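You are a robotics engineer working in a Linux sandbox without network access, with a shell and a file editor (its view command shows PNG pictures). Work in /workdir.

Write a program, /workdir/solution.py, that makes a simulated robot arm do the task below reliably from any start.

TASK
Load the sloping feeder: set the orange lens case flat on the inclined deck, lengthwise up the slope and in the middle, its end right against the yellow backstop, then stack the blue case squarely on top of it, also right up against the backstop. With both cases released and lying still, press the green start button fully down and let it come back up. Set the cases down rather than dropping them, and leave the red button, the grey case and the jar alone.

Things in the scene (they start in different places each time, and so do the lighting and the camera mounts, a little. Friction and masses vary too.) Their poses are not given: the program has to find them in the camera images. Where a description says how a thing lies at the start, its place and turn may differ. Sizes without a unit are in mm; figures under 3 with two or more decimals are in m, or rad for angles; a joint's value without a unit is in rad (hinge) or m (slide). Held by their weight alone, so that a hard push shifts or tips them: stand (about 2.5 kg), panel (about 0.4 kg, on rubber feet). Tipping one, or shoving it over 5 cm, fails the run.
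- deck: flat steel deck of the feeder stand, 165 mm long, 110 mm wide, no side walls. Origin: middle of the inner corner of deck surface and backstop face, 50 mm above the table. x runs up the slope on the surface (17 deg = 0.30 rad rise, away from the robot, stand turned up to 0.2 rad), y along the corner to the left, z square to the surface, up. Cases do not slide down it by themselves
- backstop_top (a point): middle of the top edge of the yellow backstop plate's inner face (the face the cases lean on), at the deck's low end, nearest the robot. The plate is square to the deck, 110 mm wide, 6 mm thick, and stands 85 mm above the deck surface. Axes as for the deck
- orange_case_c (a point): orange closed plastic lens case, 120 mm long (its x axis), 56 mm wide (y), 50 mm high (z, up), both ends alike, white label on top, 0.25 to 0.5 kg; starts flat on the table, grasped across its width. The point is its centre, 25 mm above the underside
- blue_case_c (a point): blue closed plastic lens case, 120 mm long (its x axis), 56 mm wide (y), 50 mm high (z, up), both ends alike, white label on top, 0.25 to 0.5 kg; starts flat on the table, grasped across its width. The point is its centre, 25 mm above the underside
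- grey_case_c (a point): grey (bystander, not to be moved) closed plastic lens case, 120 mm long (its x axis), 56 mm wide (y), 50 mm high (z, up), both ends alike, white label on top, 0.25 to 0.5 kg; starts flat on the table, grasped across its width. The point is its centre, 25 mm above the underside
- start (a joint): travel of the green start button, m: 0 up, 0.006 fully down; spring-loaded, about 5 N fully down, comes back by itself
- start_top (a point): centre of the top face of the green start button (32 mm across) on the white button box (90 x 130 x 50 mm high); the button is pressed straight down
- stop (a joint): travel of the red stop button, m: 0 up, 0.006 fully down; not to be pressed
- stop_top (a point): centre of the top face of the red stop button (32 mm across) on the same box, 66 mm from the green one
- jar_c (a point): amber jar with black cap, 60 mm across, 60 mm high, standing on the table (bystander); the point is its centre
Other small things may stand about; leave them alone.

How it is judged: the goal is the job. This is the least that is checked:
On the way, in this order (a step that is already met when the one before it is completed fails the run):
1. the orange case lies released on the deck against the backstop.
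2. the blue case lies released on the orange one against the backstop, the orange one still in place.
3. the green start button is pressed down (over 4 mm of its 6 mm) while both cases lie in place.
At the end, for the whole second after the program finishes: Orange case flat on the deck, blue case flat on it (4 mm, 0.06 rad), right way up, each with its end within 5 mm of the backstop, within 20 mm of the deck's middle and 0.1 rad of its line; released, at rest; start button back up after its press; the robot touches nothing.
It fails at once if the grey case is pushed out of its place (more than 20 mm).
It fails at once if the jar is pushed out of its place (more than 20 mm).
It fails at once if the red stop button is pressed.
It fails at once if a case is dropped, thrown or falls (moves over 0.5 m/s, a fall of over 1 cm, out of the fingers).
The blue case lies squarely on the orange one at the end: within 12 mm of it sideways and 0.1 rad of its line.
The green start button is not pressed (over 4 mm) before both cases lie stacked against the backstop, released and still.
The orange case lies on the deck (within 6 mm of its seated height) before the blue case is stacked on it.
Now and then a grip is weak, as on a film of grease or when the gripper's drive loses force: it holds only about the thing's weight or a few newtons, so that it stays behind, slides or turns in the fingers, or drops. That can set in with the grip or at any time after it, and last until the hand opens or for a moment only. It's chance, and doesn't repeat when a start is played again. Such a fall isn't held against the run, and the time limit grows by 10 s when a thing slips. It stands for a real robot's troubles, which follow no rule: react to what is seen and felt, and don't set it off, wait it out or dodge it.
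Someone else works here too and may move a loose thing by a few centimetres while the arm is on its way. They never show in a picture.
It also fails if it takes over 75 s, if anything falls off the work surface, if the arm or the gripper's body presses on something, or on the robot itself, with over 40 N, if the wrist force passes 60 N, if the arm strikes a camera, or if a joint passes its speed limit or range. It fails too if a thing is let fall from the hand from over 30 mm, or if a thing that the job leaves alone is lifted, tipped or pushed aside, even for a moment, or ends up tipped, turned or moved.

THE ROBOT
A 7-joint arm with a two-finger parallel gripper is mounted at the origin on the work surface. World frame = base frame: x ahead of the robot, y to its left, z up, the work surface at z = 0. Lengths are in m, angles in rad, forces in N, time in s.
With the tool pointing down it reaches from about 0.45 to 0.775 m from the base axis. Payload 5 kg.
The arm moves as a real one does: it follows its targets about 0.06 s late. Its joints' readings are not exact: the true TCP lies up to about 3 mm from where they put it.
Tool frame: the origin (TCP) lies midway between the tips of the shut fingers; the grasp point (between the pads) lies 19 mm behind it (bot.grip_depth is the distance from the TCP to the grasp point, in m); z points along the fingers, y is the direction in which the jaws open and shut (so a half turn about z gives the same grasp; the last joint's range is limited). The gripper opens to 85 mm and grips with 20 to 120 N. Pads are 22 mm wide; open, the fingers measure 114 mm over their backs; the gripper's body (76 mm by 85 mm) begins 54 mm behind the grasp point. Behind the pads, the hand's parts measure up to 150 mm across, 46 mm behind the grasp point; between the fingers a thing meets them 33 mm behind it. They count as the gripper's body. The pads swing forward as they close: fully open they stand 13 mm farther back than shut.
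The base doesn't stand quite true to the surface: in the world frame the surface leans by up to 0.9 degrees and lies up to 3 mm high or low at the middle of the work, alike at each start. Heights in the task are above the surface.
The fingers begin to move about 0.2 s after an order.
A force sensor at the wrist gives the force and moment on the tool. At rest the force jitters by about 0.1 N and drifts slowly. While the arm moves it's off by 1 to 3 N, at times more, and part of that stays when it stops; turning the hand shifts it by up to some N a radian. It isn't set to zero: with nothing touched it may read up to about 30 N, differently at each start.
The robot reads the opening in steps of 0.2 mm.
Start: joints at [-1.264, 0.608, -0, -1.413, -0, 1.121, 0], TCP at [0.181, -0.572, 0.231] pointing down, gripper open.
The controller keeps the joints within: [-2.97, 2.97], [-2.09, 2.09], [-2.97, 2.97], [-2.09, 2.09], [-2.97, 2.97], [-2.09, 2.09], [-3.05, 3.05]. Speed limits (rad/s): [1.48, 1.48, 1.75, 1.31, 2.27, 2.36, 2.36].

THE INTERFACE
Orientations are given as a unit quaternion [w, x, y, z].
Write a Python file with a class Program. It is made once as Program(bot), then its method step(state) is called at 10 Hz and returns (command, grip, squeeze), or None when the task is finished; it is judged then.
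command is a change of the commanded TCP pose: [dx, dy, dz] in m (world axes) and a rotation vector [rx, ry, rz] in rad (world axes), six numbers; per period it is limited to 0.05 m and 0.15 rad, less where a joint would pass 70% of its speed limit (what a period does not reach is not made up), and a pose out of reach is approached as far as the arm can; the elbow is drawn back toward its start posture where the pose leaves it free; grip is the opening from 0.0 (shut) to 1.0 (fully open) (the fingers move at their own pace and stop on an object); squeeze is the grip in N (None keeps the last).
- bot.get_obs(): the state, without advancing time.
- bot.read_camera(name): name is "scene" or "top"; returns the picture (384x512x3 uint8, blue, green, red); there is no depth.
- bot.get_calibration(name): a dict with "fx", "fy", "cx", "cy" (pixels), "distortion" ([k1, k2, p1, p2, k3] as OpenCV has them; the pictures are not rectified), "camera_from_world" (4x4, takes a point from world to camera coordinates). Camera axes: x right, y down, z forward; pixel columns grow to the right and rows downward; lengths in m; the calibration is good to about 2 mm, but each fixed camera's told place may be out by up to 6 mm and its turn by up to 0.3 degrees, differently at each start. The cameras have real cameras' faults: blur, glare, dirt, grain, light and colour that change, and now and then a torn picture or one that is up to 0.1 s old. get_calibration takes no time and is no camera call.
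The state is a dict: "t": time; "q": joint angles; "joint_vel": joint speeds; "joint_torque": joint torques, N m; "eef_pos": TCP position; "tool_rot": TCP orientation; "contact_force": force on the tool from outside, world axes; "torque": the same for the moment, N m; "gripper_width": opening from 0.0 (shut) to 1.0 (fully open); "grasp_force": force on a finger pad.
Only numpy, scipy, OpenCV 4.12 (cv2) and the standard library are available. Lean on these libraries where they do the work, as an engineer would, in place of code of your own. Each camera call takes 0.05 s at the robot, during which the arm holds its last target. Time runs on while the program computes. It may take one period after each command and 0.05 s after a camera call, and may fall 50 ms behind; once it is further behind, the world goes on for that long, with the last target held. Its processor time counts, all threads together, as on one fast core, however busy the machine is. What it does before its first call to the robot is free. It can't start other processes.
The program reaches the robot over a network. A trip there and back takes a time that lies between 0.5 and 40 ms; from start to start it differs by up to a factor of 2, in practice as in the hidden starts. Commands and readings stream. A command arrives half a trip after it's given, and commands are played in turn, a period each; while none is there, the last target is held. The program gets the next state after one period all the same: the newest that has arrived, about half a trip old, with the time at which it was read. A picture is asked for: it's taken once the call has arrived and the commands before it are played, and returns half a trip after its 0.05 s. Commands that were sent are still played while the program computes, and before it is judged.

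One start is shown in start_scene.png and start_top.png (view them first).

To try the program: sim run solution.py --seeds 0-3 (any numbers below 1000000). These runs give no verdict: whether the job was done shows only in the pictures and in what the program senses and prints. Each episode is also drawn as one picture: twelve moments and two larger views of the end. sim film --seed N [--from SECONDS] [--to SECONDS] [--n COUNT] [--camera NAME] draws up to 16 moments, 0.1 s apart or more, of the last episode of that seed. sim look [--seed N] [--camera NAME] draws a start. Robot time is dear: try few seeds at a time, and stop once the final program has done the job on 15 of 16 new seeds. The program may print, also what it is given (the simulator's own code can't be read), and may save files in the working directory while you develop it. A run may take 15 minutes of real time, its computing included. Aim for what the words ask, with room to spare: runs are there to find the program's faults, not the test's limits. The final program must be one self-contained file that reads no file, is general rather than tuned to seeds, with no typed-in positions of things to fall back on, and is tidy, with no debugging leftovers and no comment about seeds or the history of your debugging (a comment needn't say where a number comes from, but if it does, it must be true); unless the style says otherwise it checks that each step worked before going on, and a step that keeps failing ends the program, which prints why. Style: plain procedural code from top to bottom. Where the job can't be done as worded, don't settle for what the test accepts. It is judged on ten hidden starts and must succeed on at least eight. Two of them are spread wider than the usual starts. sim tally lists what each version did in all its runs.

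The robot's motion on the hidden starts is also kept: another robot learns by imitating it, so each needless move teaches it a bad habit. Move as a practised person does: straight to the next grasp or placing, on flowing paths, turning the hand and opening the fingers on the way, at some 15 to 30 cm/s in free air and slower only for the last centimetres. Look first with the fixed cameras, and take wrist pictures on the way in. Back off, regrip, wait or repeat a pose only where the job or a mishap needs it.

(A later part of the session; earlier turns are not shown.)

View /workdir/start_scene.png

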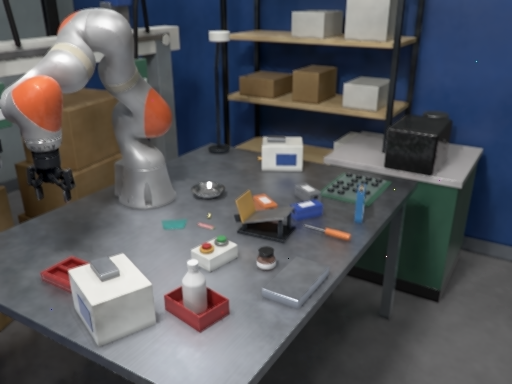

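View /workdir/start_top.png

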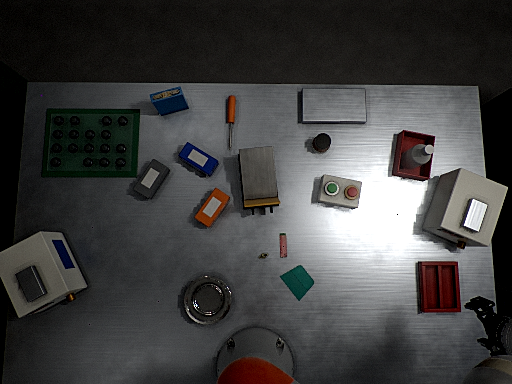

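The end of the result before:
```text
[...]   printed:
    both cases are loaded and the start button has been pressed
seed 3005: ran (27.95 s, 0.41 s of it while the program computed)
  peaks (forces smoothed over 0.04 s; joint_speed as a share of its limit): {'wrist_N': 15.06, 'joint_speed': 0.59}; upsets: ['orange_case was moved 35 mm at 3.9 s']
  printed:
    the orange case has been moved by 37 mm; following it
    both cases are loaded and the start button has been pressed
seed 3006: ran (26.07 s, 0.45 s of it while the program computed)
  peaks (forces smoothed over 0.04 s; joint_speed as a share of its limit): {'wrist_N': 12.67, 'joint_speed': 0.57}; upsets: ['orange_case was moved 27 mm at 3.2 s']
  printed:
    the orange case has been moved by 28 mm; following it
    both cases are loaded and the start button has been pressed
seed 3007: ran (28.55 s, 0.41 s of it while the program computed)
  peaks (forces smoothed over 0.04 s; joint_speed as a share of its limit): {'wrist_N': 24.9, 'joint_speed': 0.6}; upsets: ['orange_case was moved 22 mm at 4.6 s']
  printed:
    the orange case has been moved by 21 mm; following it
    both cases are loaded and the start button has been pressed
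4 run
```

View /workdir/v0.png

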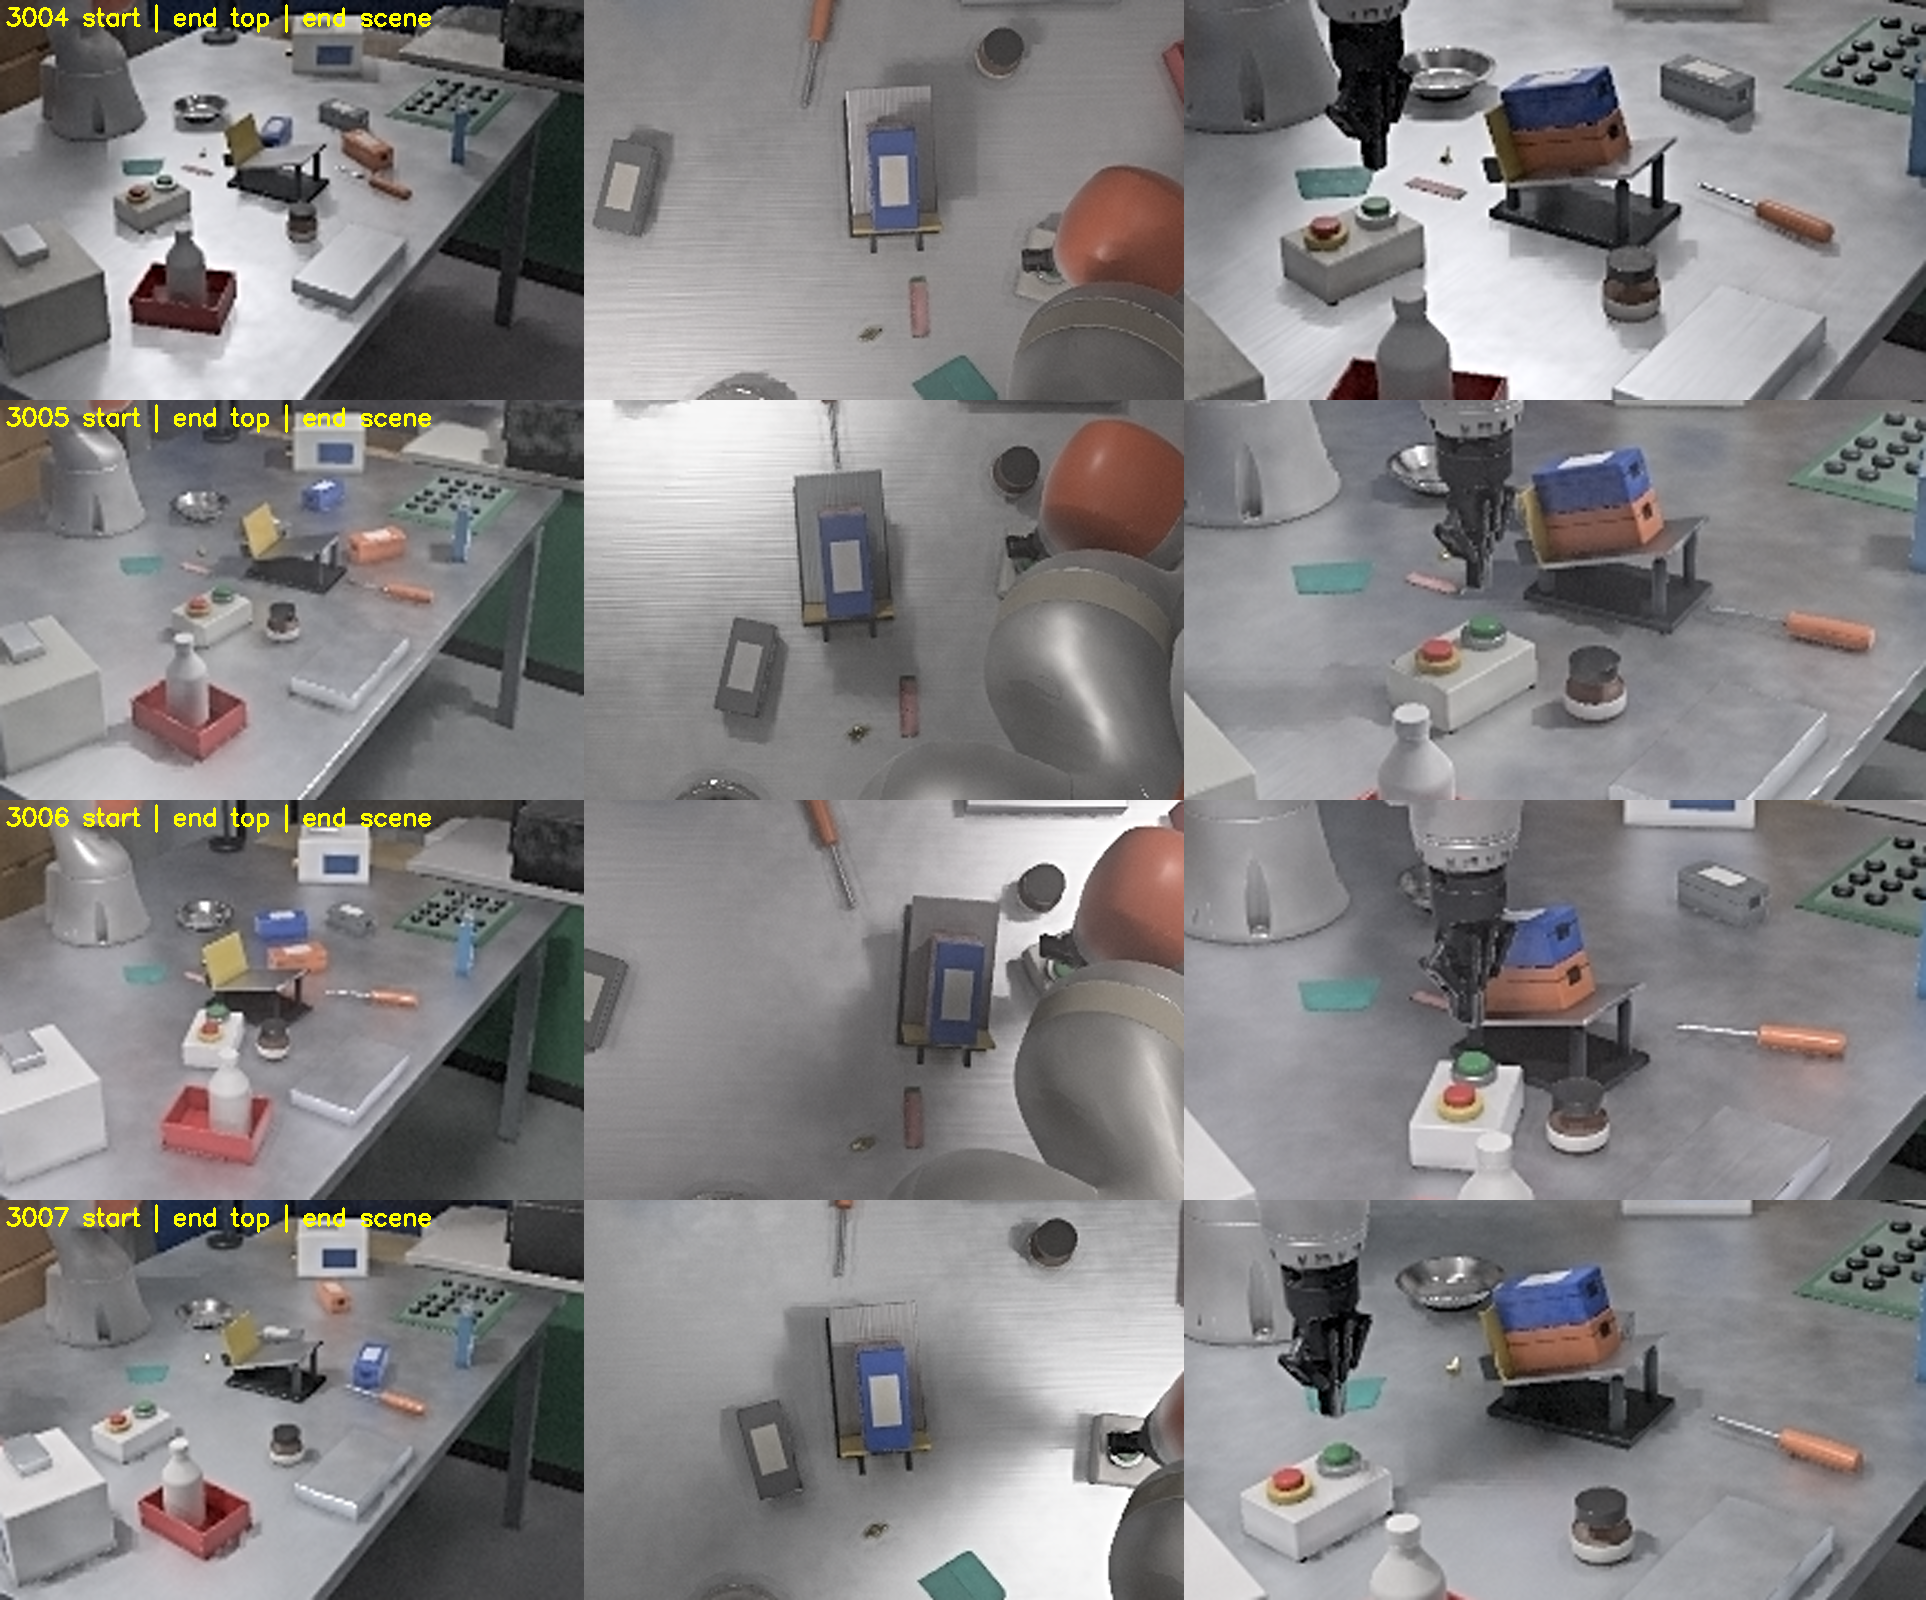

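```bash
cd /workdir && sim run solution.py --seeds 3008-3011 | grep -v drawn; python3 ends.py 3008 3009 3010 3011
```

View /workdir/v0.png

```text
seed 3008: ran (29.85 s, 0.4 s of it while the program computed)
  peaks (forces smoothed over 0.04 s; joint_speed as a share of its limit): {'wrist_N': 20.24, 'joint_speed': 0.55}; upsets: ['orange_case was moved 26 mm at 3.9 s']
  printed:
    the orange case has been moved by 20 mm; following it
    the case slipped out of the fingers; trying again
    both cases are loaded and the start button has been pressed
seed 3009: ran (27.79 s, 0.4 s of it while the program computed)
  peaks (forces smoothed over 0.04 s; joint_speed as a share of its limit): {'wrist_N': 20.03, 'joint_speed': 0.54}; upsets: ['orange_case was moved 21 mm at 3.7 s']
  printed:
    the orange case has been moved by 20 mm; following it
    both cases are loaded and the start button has been pressed
seed 3010: ran (28.61 s, 0.39 s of it while the program computed)
  peaks (forces smoothed over 0.04 s; joint_speed as a share of its limit): {'wrist_N': 19.63, 'joint_speed': 0.58}; upsets: ['orange_case was moved 18 mm at 3.5 s']
  printed:
    the orange case has been moved by 17 mm; following it
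    both cases are loaded and the start button has been pressed
seed 3011: ran (30.82 s, 0.56 s of it while the program computed)
  peaks (forces smoothed over 0.04 s; joint_speed as a share of its limit): {'wrist_N': 14.48, 'joint_speed': 0.59}; upsets: ['orange_case was moved 27 mm at 3.2 s']
  printed:
    the orange case has been moved by 24 mm; following it
    the cases do not look well seated; trying again
    both cases are loaded and the start button has been pressed
4 run
```

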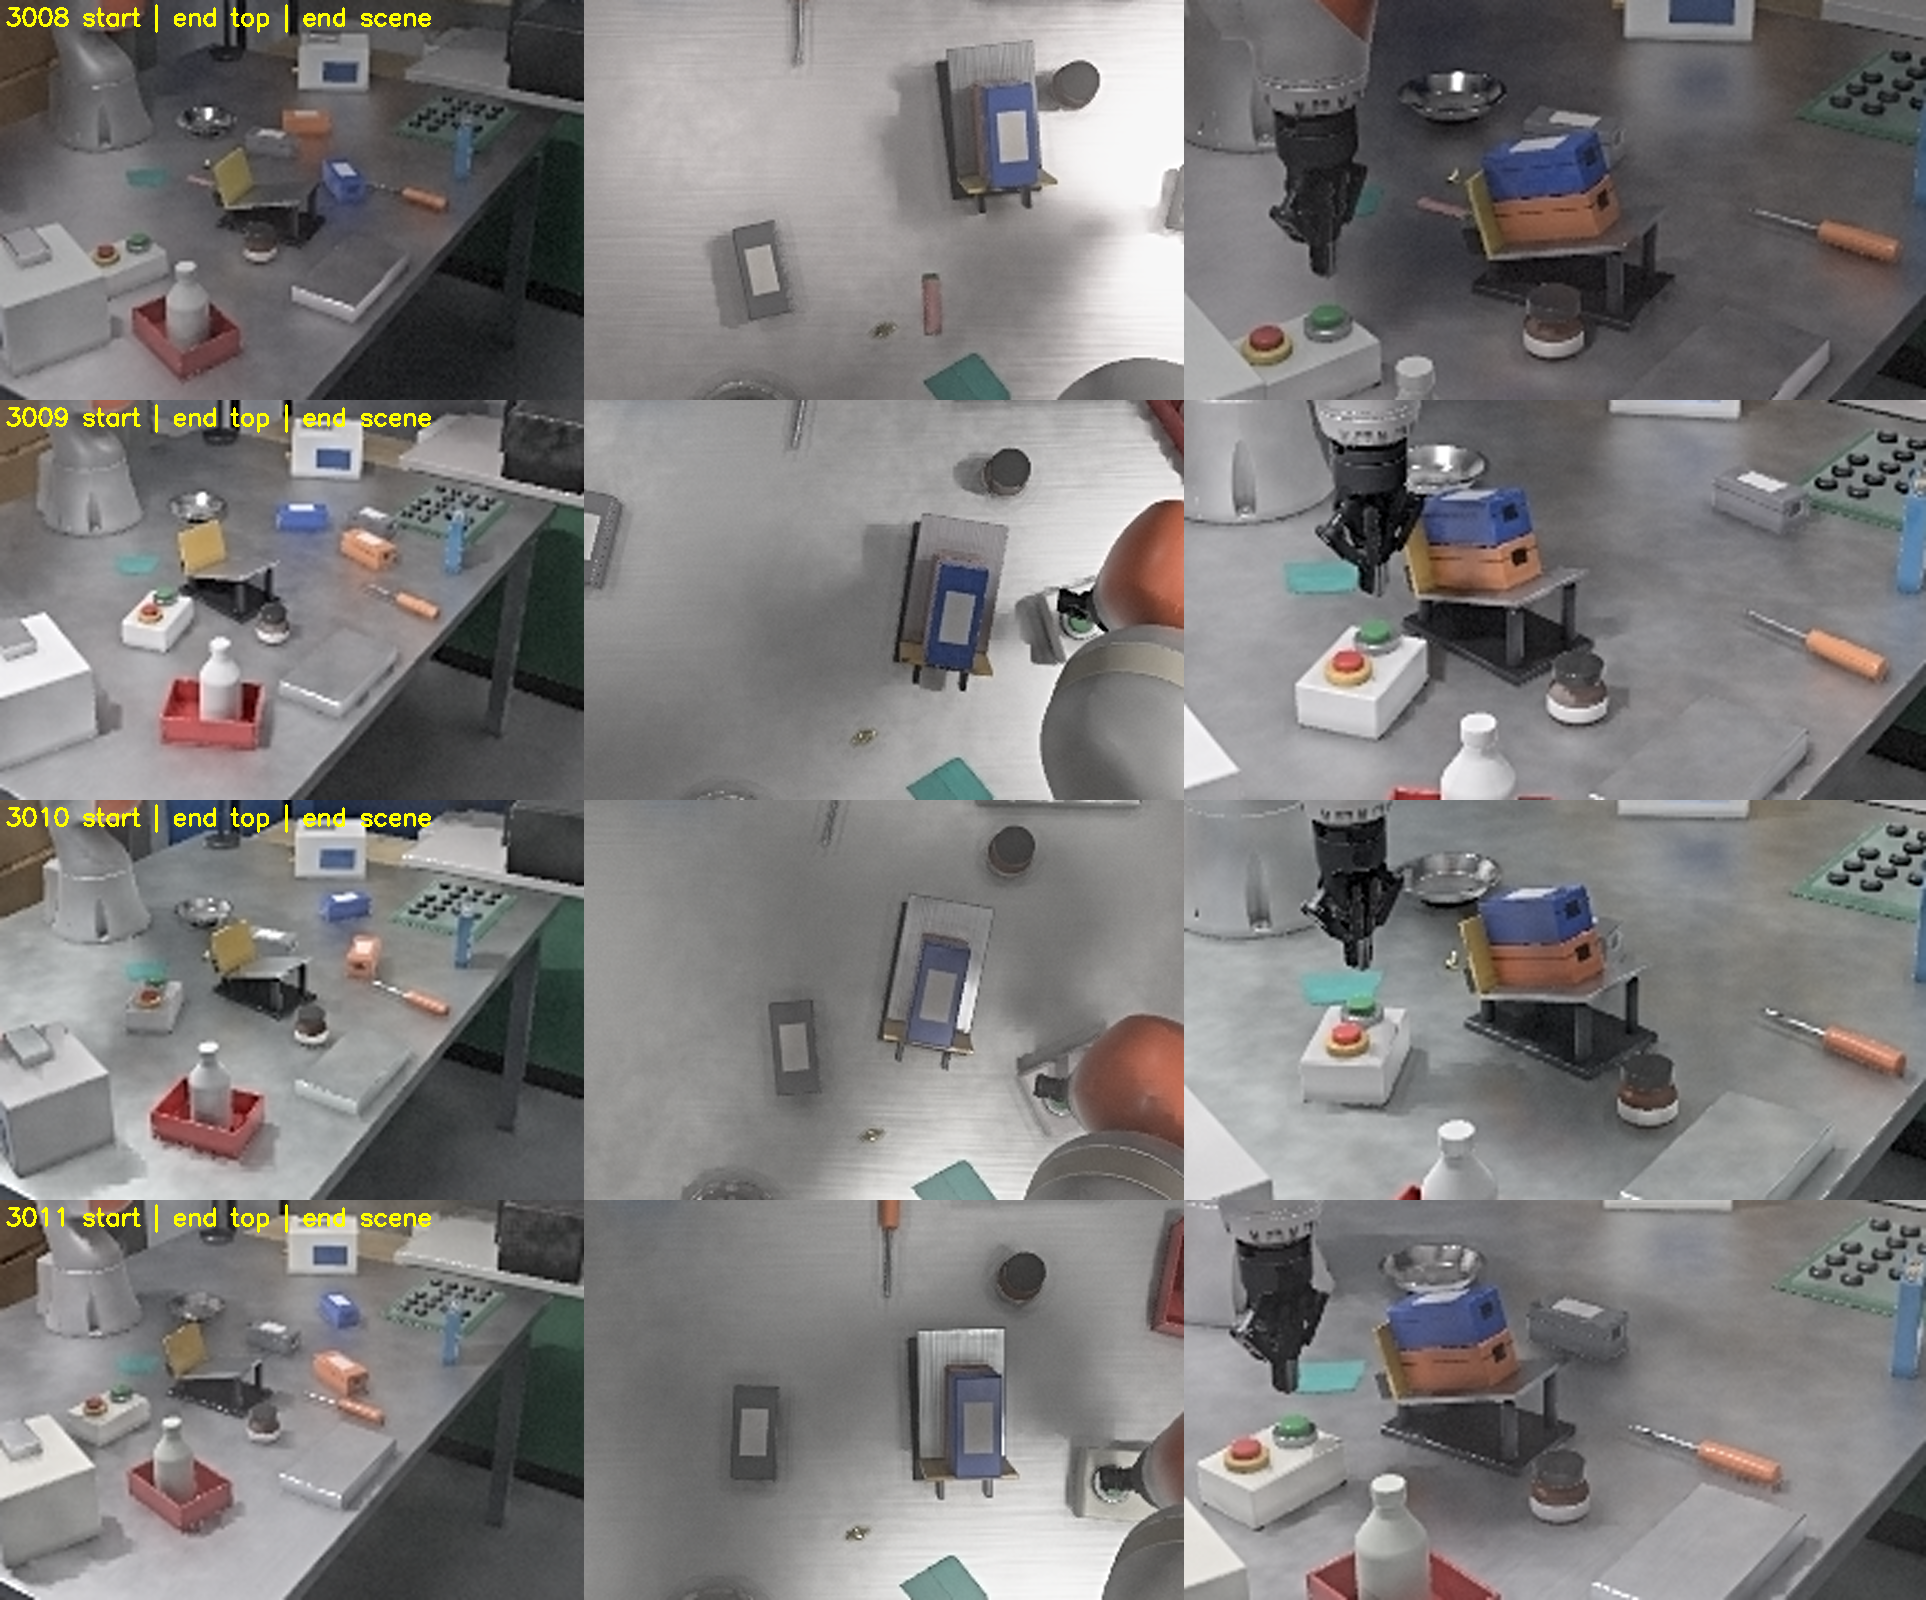

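```bash
cd /workdir && python3 -c "
import cv2,glob,numpy as np
cv2.imwrite('v1.png',np.vstack([cv2.imread(glob.glob('pics/film_*_%d.png'%s)[0])[:675] for s in (3008,3011)]))"; sim run solution.py --seeds 3012-3015 | grep -v drawn; python3 ends.py 3012 3013 3014 3015
```

View /workdir/v1.png

View /workdir/v0.png

```text
seed 3012: ran (26.77 s, 0.42 s of it while the program computed)
  peaks (forces smoothed over 0.04 s; joint_speed as a share of its limit): {'wrist_N': 17.39, 'joint_speed': 0.39}
  printed:
    both cases are loaded and the start button has been pressed
seed 3013: ran (25.52 s, 0.51 s of it while the program computed)
  peaks (forces smoothed over 0.04 s; joint_speed as a share of its limit): {'wrist_N': 13.34, 'joint_speed': 0.53}
  printed:
    both cases are loaded and the start button has been pressed
seed 3014: ran (29.77 s, 0.57 s of it while the program computed)
  peaks (forces smoothed over 0.04 s; joint_speed as a share of its limit): {'wrist_N': 13.5, 'joint_speed': 0.62}; upsets: ['orange_case was moved 22 mm at 3.4 s']
  printed:
    the orange case has been moved by 22 mm; following it
    both cases are loaded and the start button has been pressed
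seed 3015: stopped at 6.82 s: the force at the wrist passed 60 N (6.82 s, 0.43 s of it while the program computed)
  peaks (forces smoothed over 0.04 s; joint_speed as a share of its limit): {'wrist_N': 63.88, 'joint_speed': 0.72}; upsets: ['orange_case was moved 17 mm at 3.1 s']
  printed:
    the orange case has been moved by 17 mm; following it
4 run
```

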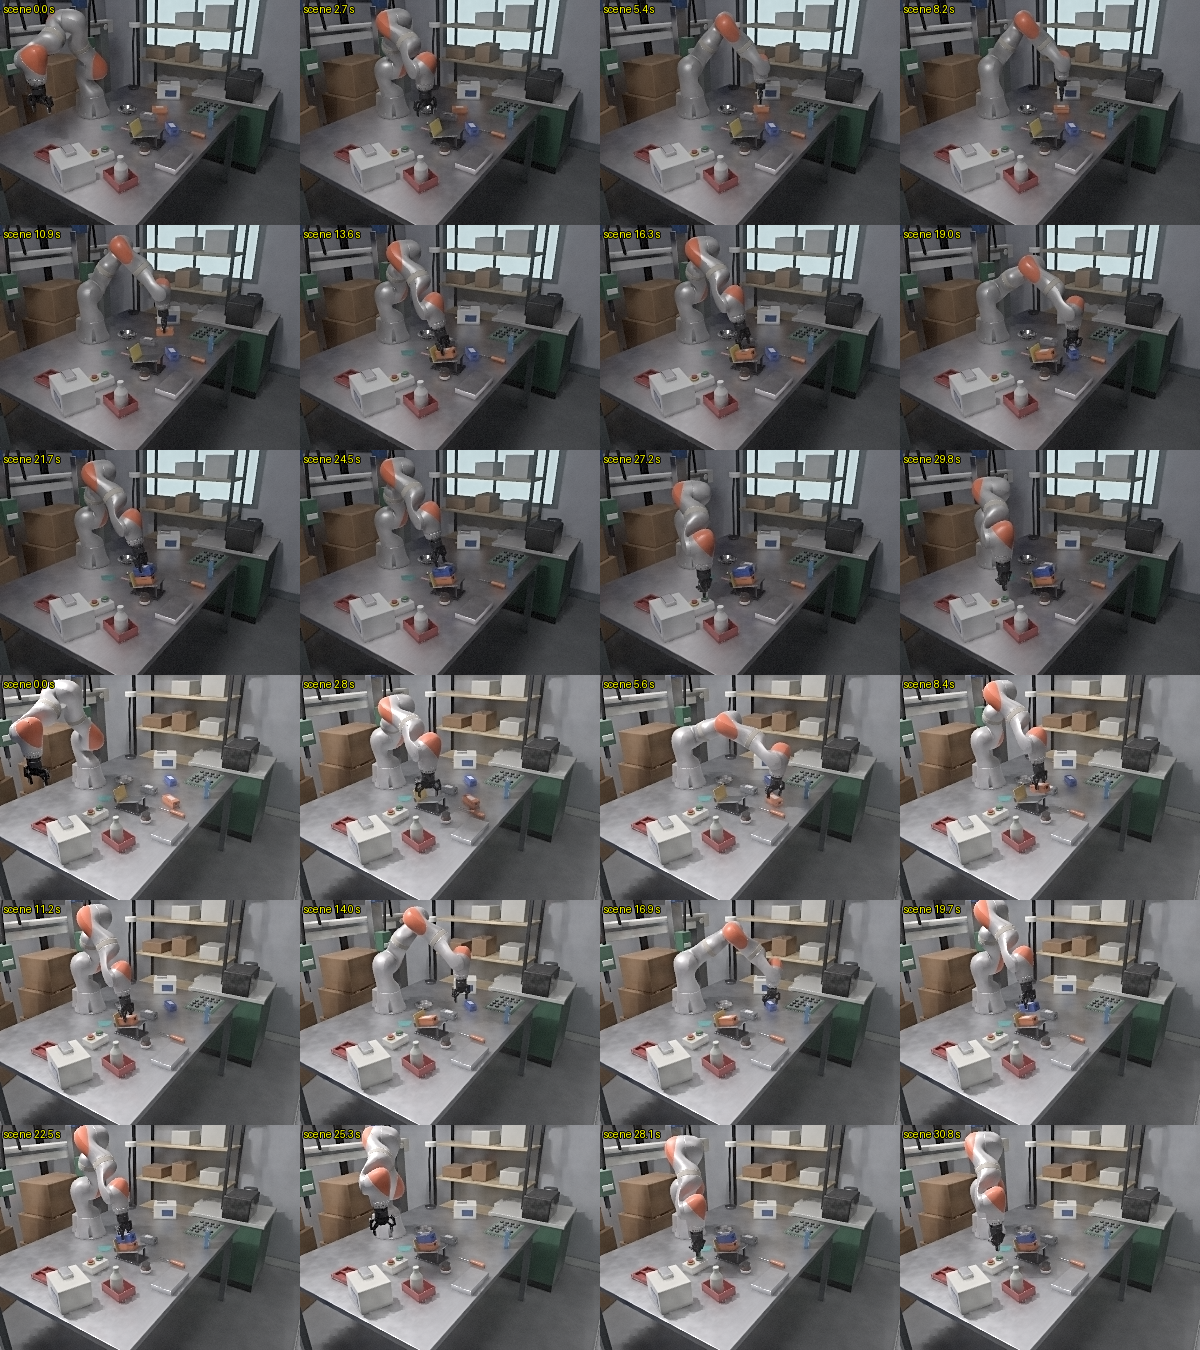

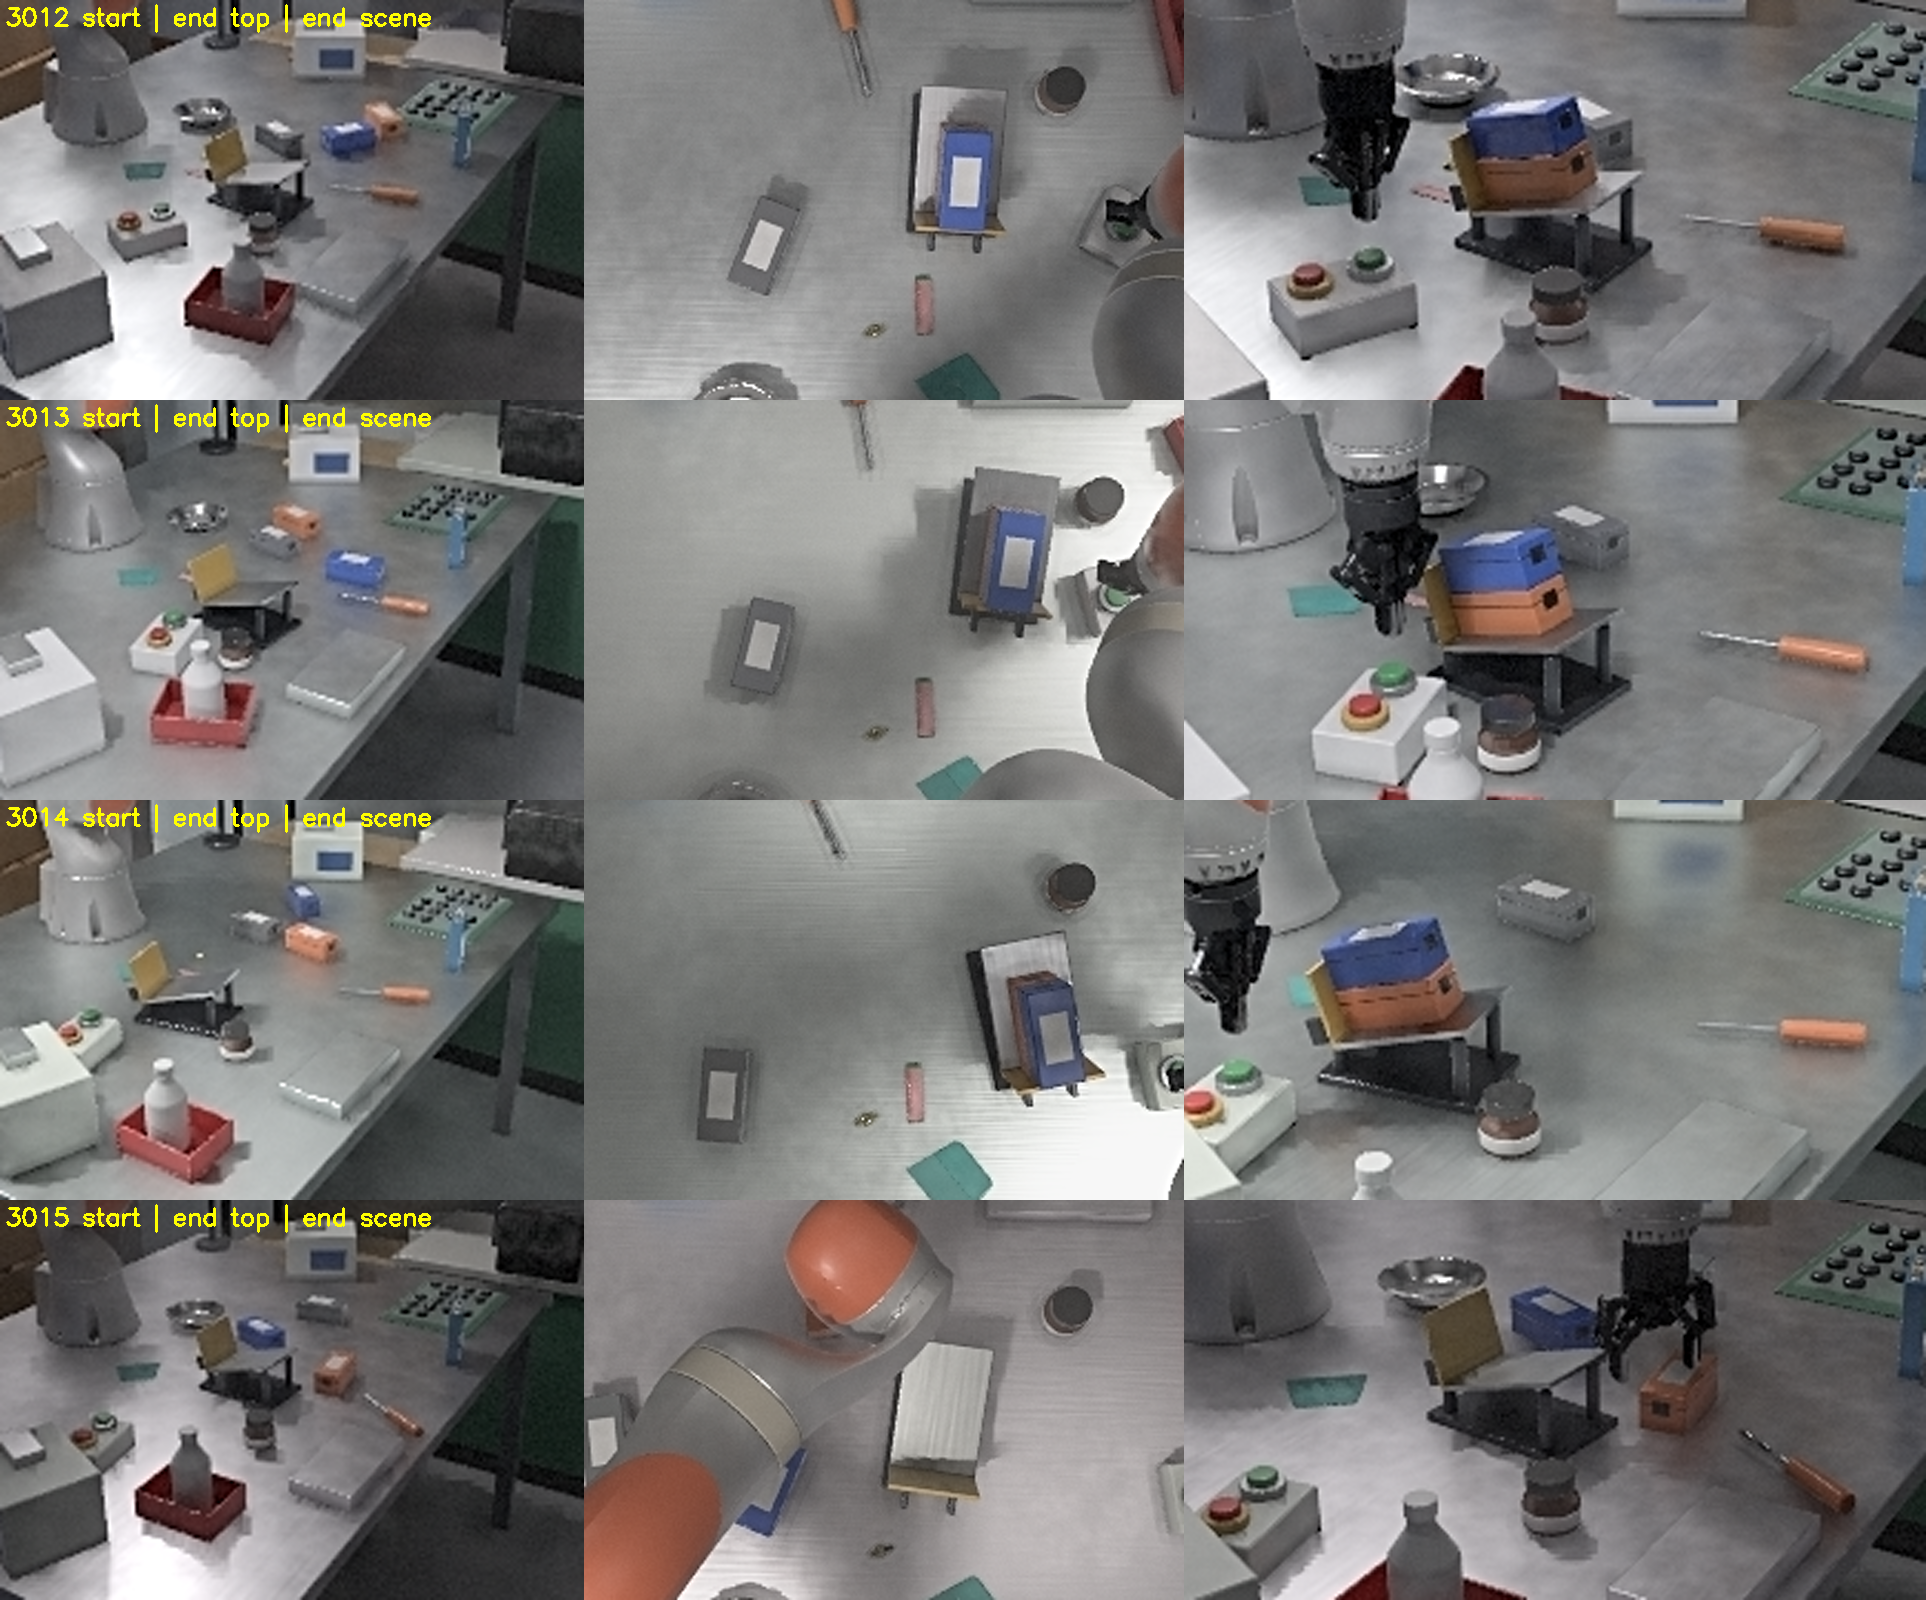

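```bash
cd /workdir && cp solution.py sol_15of16.bak; sh mkdev.sh; cat >> dev.py <<'E'
def choose_grasp(robot,world,colour,level):
    r=_cg(robot,world,colour,level); print('grasp',r[0][:3,3].round(3),'heading %.2f'%heading(r[0]),r[1],joint_angles(r[0][None]).round(2),'case',world[colour][:3,3].round(3)); return r
_st=Program.step
def _step(s,st):
    if st['t']>4: print('%.1f'%st['t'],(st['eef_pos']*1e3).round(),(s.robot.target[:3,3]*1e3).round(),'%.2f %.2f'%(heading(tool_pose(st)),heading(s.robot.target)),np.round(st['q'],2))
    if st['t']>6.3: return None
    return _st(s,st)
Program.step=_step
E
sim run dev.py --seeds 3015 | grep -v -e survey -e find_deck -e find_button
```

```text
seed 3015: ran (7.69 s, 0.4 s of it while the program computed)
  peaks (forces smoothed over 0.04 s; joint_speed as a share of its limit): {'wrist_N': 1.93, 'joint_speed': 0.7}; upsets: ['orange_case was moved 17 mm at 3.0 s']
  printed:
    {'top': array([-4.7,  2.3,  0. ]), 'scene': array([-1.7, -1.5, -0.8])}
    grasp [0.681 0.029 0.014] heading -1.44 0.085 [[-0.01  1.08 -1.16  0.15  0.93  1.34]] case [0.681 0.027 0.025]
    4.1 [680.  28.  95.] [681.  29.  93.] -1.44 -1.44 [-0.05  0.96  0.07 -1.16  0.07  1.04  1.39]
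    4.2 [681.  29.  89.] [681.  29.  82.] -1.44 -1.44 [-0.05  0.97  0.07 -1.16  0.07  1.03  1.39]
    4.3 [680.  29.  79.] [681.  29.  74.] -1.44 -1.44 [-0.05  0.98  0.07 -1.16  0.07  1.02  1.39]
    4.3 confirm_case orange [ 3.  0. 24.] m 0.95 vis 1.00
    4.3 confirm_case orange [-3. 16.  1.] m 0.93 vis 0.98
    4.4 confirm_case orange [-3. 17. -5.] m 0.94 vis 0.98
    the orange case has been moved by 17 mm; following it
    grasp [0.665 0.02  0.014] heading 1.70 0.085 [[ 0.08  1.03 -1.25 -0.16  0.85 -1.52]] case [0.665 0.022 0.025]
    4.6 [680.  29.  74.] [680.  29.  74.] -1.46 -1.50 [-0.04  0.99  0.06 -1.17  0.08  1.    1.41]
    4.7 [680.  29.  74.] [680.  29.  74.] -1.53 -1.58 [-0.04  0.98  0.05 -1.18  0.1   0.99  1.47]
    4.8 [680.  28.  74.] [679.  28.  73.] -1.63 -1.71 [-0.03  0.97  0.03 -1.2   0.12  0.97  1.55]
    4.9 [679.  28.  73.] [679.  28.  73.] -1.75 -1.83 [-0.01  0.96  0.   -1.22  0.14  0.94  1.66]
    5.0 [678.  28.  73.] [678.  27.  72.] -1.88 -1.96 [ 0.    0.95 -0.02 -1.24  0.17  0.92  1.77]
    5.1 [678.  27.  72.] [677.  27.  72.] -2.00 -2.08 [ 0.02  0.95 -0.05 -1.26  0.19  0.9   1.88]
    5.2 [677.  27.  72.] [677.  27.  72.] -2.13 -2.21 [ 0.04  0.94 -0.08 -1.28  0.21  0.88  1.99]
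    5.3 [676.  27.  71.] [676.  26.  71.] -2.25 -2.33 [ 0.06  0.93 -0.1  -1.3   0.23  0.86  2.11]
    5.4 [676.  26.  71.] [676.  26.  71.] -2.38 -2.45 [ 0.08  0.93 -0.13 -1.31  0.25  0.84  2.22]
    5.5 [675.  26.  70.] [675.  26.  70.] -2.50 -2.58 [ 0.1   0.92 -0.16 -1.32  0.27  0.82  2.34]
    5.6 [675.  25.  70.] [674.  25.  70.] -2.62 -2.69 [ 0.12  0.92 -0.18 -1.34  0.28  0.81  2.45]
    5.7 [674.  25.  69.] [674.  25.  69.] -2.74 -2.81 [ 0.14  0.92 -0.21 -1.35  0.3   0.8   2.57]
    5.8 [673.  25.  69.] [673.  25.  69.] -2.86 -2.93 [ 0.17  0.92 -0.24 -1.35  0.31  0.79  2.68]
    5.9 [673.  24.  69.] [673.  24.  68.] -2.97 -3.05 [ 0.19  0.92 -0.26 -1.36  0.32  0.79  2.8 ]
    6.0 [672.  24.  68.] [672.  24.  68.] -3.09 3.12 [ 0.21  0.92 -0.29 -1.36  0.33  0.78  2.91]
    6.1 [672.  23.  67.] [671.  24.  67.] 3.08 3.01 [ 0.25  0.93 -0.35 -1.36  0.37  0.79  3.01]
    6.2 [670.  23.  66.] [671.  23.  67.] 2.98 2.89 [ 0.31  0.95 -0.45 -1.36  0.47  0.81  3.05]
    6.3 [668.  21.  64.] [670.  23.  67.] 2.91 2.77 [ 0.38  0.99 -0.57 -1.36  0.59  0.85  3.05]
    6.4 [666.  20.  61.] [670.  22.  66.] 2.84 2.65 [ 0.45  1.03 -0.69 -1.36  0.71  0.9   3.05]
seed 3015 drawn, picture: /workdir/pics/film_58_3015.png
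1 run
```

```bash
cd /workdir && python3 - <<'E'
s=open('solution.py').read()
def rep(a,b):
    global s
    assert s.count(a)==1,a
    s=s.replace(a,b)
rep("def choose_grasp(robot, world, colour, level):","def choose_grasp(robot, world, colour, level, hovering=False):")
rep('''strain(seat @ pose(0.04 * UP) @ grips)))
''','''strain(seat @ pose(0.04 * UP) @ grips)))
    if hovering:  # over the case already, the hand turns round only for a much better grasp
        cost += 0.015 * (tools[:, :3, 1] @ robot.target[:3, 1] < 0)
''')
rep('''        grasp, opening, held = choose_grasp(robot, world, colour, level)
        yield from follow(robot, line(''','''        grasp, opening, held = choose_grasp(robot, world, colour, level, hovering=True)
        if grasp[:3, 1] @ robot.target[:3, 1] < 0:
            yield from follow(robot, arch(robot.target, shifted(grasp, HOVER * normal), 0.0, 0.0))
            yield from catch_up(robot)
        yield from follow(robot, line(''')
open('solution.py','w').write(s)
E
sh mkdev.sh; for s in 3015 3011; do sim run dev.py --seeds $s | grep -v -e survey -e find_deck -e find_button; done; python3 show.py $(( $(ls data | wc -l) - 1 ))
```

View /workdir/v0.png

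```text
seed 3015: ran (26.08 s, 0.39 s of it while the program computed)
  peaks (forces smoothed over 0.04 s; joint_speed as a share of its limit): {'wrist_N': 18.72, 'joint_speed': 0.56}; upsets: ['orange_case was moved 17 mm at 3.0 s']
  printed:
    {'top': array([-4.7,  2.3,  0. ]), 'scene': array([-1.7, -1.5, -0.8])}
    4.3 confirm_case orange [ 3.  0. 24.] m 0.95 vis 1.00
    4.3 confirm_case orange [-2. 17. -3.] m 0.93 vis 0.98
    4.4 confirm_case orange [-2. 17. -4.] m 0.93 vis 0.98
    the orange case has been moved by 17 mm; following it
    6.0 creep [-0. -0. -1.] went 6.4 None
    8.7 measure_grip orange [ -7.   4. -24.] m 0.93 vis 0.72
    8.7 check_deck yellow [1. 2.] m 0.96 vis 0.50
    10.2 creep [-0.8  0.1 -0.6] went 13.0 None
    10.4 creep [-1.   0.1 -0.3] went -0.2 [5.7 0.6 4.3]
    11.3 creep [ 0.3 -0.  -1. ] went 2.7 [-8.3  1.9 21.8]
    11.7 check_stack orange [-6. -1. 31.] m 0.94 vis 0.72
    13.6 confirm_case blue [  1.   0. -17.] m 0.95 vis 0.46
    13.7 confirm_case blue [ 1. -0.  0.] m 0.93 vis 0.42
    16.6 measure_grip blue [ 1.  7. 58.] m 0.97 vis 0.71
    16.6 check_deck yellow [-4.  6.] m 0.96 vis 0.35
    18.1 creep [-0.8  0.1 -0.6] went 13.0 None
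    18.3 creep [-1.   0.1 -0.3] went -0.2 [7.1 0.3 4.9]
    19.2 creep [ 0.3 -0.  -1. ] went 2.8 [-3.9  0.8 12.4]
    19.6 check_stack orange [-1. -0. -5.] m 0.97 vis 0.69
    19.6 check_stack blue [ 0.  9. 20.] m 0.95 vis 0.74
    21.9 press_start green [3. 1.] m 0.97 vis 1.00
    both cases are loaded and the start button has been pressed
    done at 24.4
    FINAL blue gap,y,yaw [-0.7  0.3 -5.6] 0.92 1.00
    saved 33
seed 3015 drawn, picture: /workdir/pics/film_59_3015.png
1 run
seed 3011: ran (33.34 s, 0.71 s of it while the program computed)
  peaks (forces smoothed over 0.04 s; joint_speed as a share of its limit): {'wrist_N': 14.48, 'joint_speed': 0.59}; upsets: ['orange_case was moved 27 mm at 3.2 s']
  printed:
    {'top': array([-5.2,  1. ,  0. ]), 'scene': array([3.2, 7.2, 9.6])}
    4.4 confirm_case orange [  4.   2. -37.] m 0.84 vis 1.00
    4.4 confirm_case orange [   1.  -23. -118.] m 0.75 vis 0.95
    4.5 confirm_case orange [  0. -24. -87.] m 0.79 vis 0.95
    4.5 confirm_case orange [   1.  -23. -121.] m 0.73 vis 0.96
    4.6 confirm_case orange [   1.  -23. -121.] m 0.74 vis 0.96
    the orange case is no longer where it was; trying again
    7.1 find_case_again orange [-1. -1. 67.] m 0.87 vis 1.00
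    7.1 find_case_again orange [-1. -2. 84.] m 0.97 vis 1.00
    9.2 confirm_case orange [  0.   2. -62.] m 0.79 vis 1.00
    9.2 confirm_case orange [  5.  -1. -20.] m 0.85 vis 0.96
    12.6 measure_grip orange [-13.   2. -29.] m 0.95 vis 0.68
    12.6 check_deck yellow [ 1. -4.] m 0.89 vis 0.49
    14.2 creep [-0.8 -0.  -0.6] went 12.1 [4.8 0.4 4.3]
    15.5 creep [ 0.3  0.  -1. ] went 4.5 [-1.8  0.7  7. ]
    15.8 check_stack orange [-11.   1.  48.] m 0.75 vis 0.70
    18.7 confirm_case blue [  0.   2. -61.] m 0.86 vis 1.00
    18.8 confirm_case blue [ 5. -0. 22.] m 0.92 vis 0.99
    22.6 measure_grip blue [-6.  5. 40.] m 0.97 vis 0.69
    22.6 check_deck yellow [ 0. -6.] m 0.71 vis 0.36
    24.0 creep [-0.8 -0.  -0.6] went 9.4 [5.5 0.6 4. ]
    25.1 creep [ 0.3  0.  -1. ] went 3.6 [-4.9  0.7 11.9]
    25.5 check_stack orange [ -10.    7. -278.] m 0.93 vis 0.69
    25.5 check_stack blue [-2.  6. 12.] m 0.95 vis 0.72
    25.6 check_stack orange [ -10.    7. -278.] m 0.93 vis 0.69
    25.6 check_stack blue [-3.  6. 12.] m 0.95 vis 0.74
    25.6 check_stack orange [ -10.    8. -288.] m 0.94 vis 0.69
    25.6 check_stack blue [-3.  6. 10.] m 0.95 vis 0.74
    25.7 check_stack orange [ -10.    8. -293.] m 0.94 vis 0.69
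    25.7 check_stack blue [-2.  6.  9.] m 0.95 vis 0.74
    the cases do not look well seated; trying again
    28.0 find_case_again blue [-2.  1.  9.] m 0.90 vis 1.00
    28.0 find_case_again blue [-2.  1. 19.] m 0.93 vis 1.00
    28.0 check_deck yellow [-2. -0.] m 0.96 vis 0.22
    29.2 press_start green [-1.  2.] m 0.98 vis 1.00
    both cases are loaded and the start button has been pressed
    done at 31.7
    FINAL blue gap,y,yaw [ 0.  -5.9  6.5] 0.93 1.00
    saved 34
seed 3011 drawn, picture: /workdir/pics/film_60_3011.png
1 run
```

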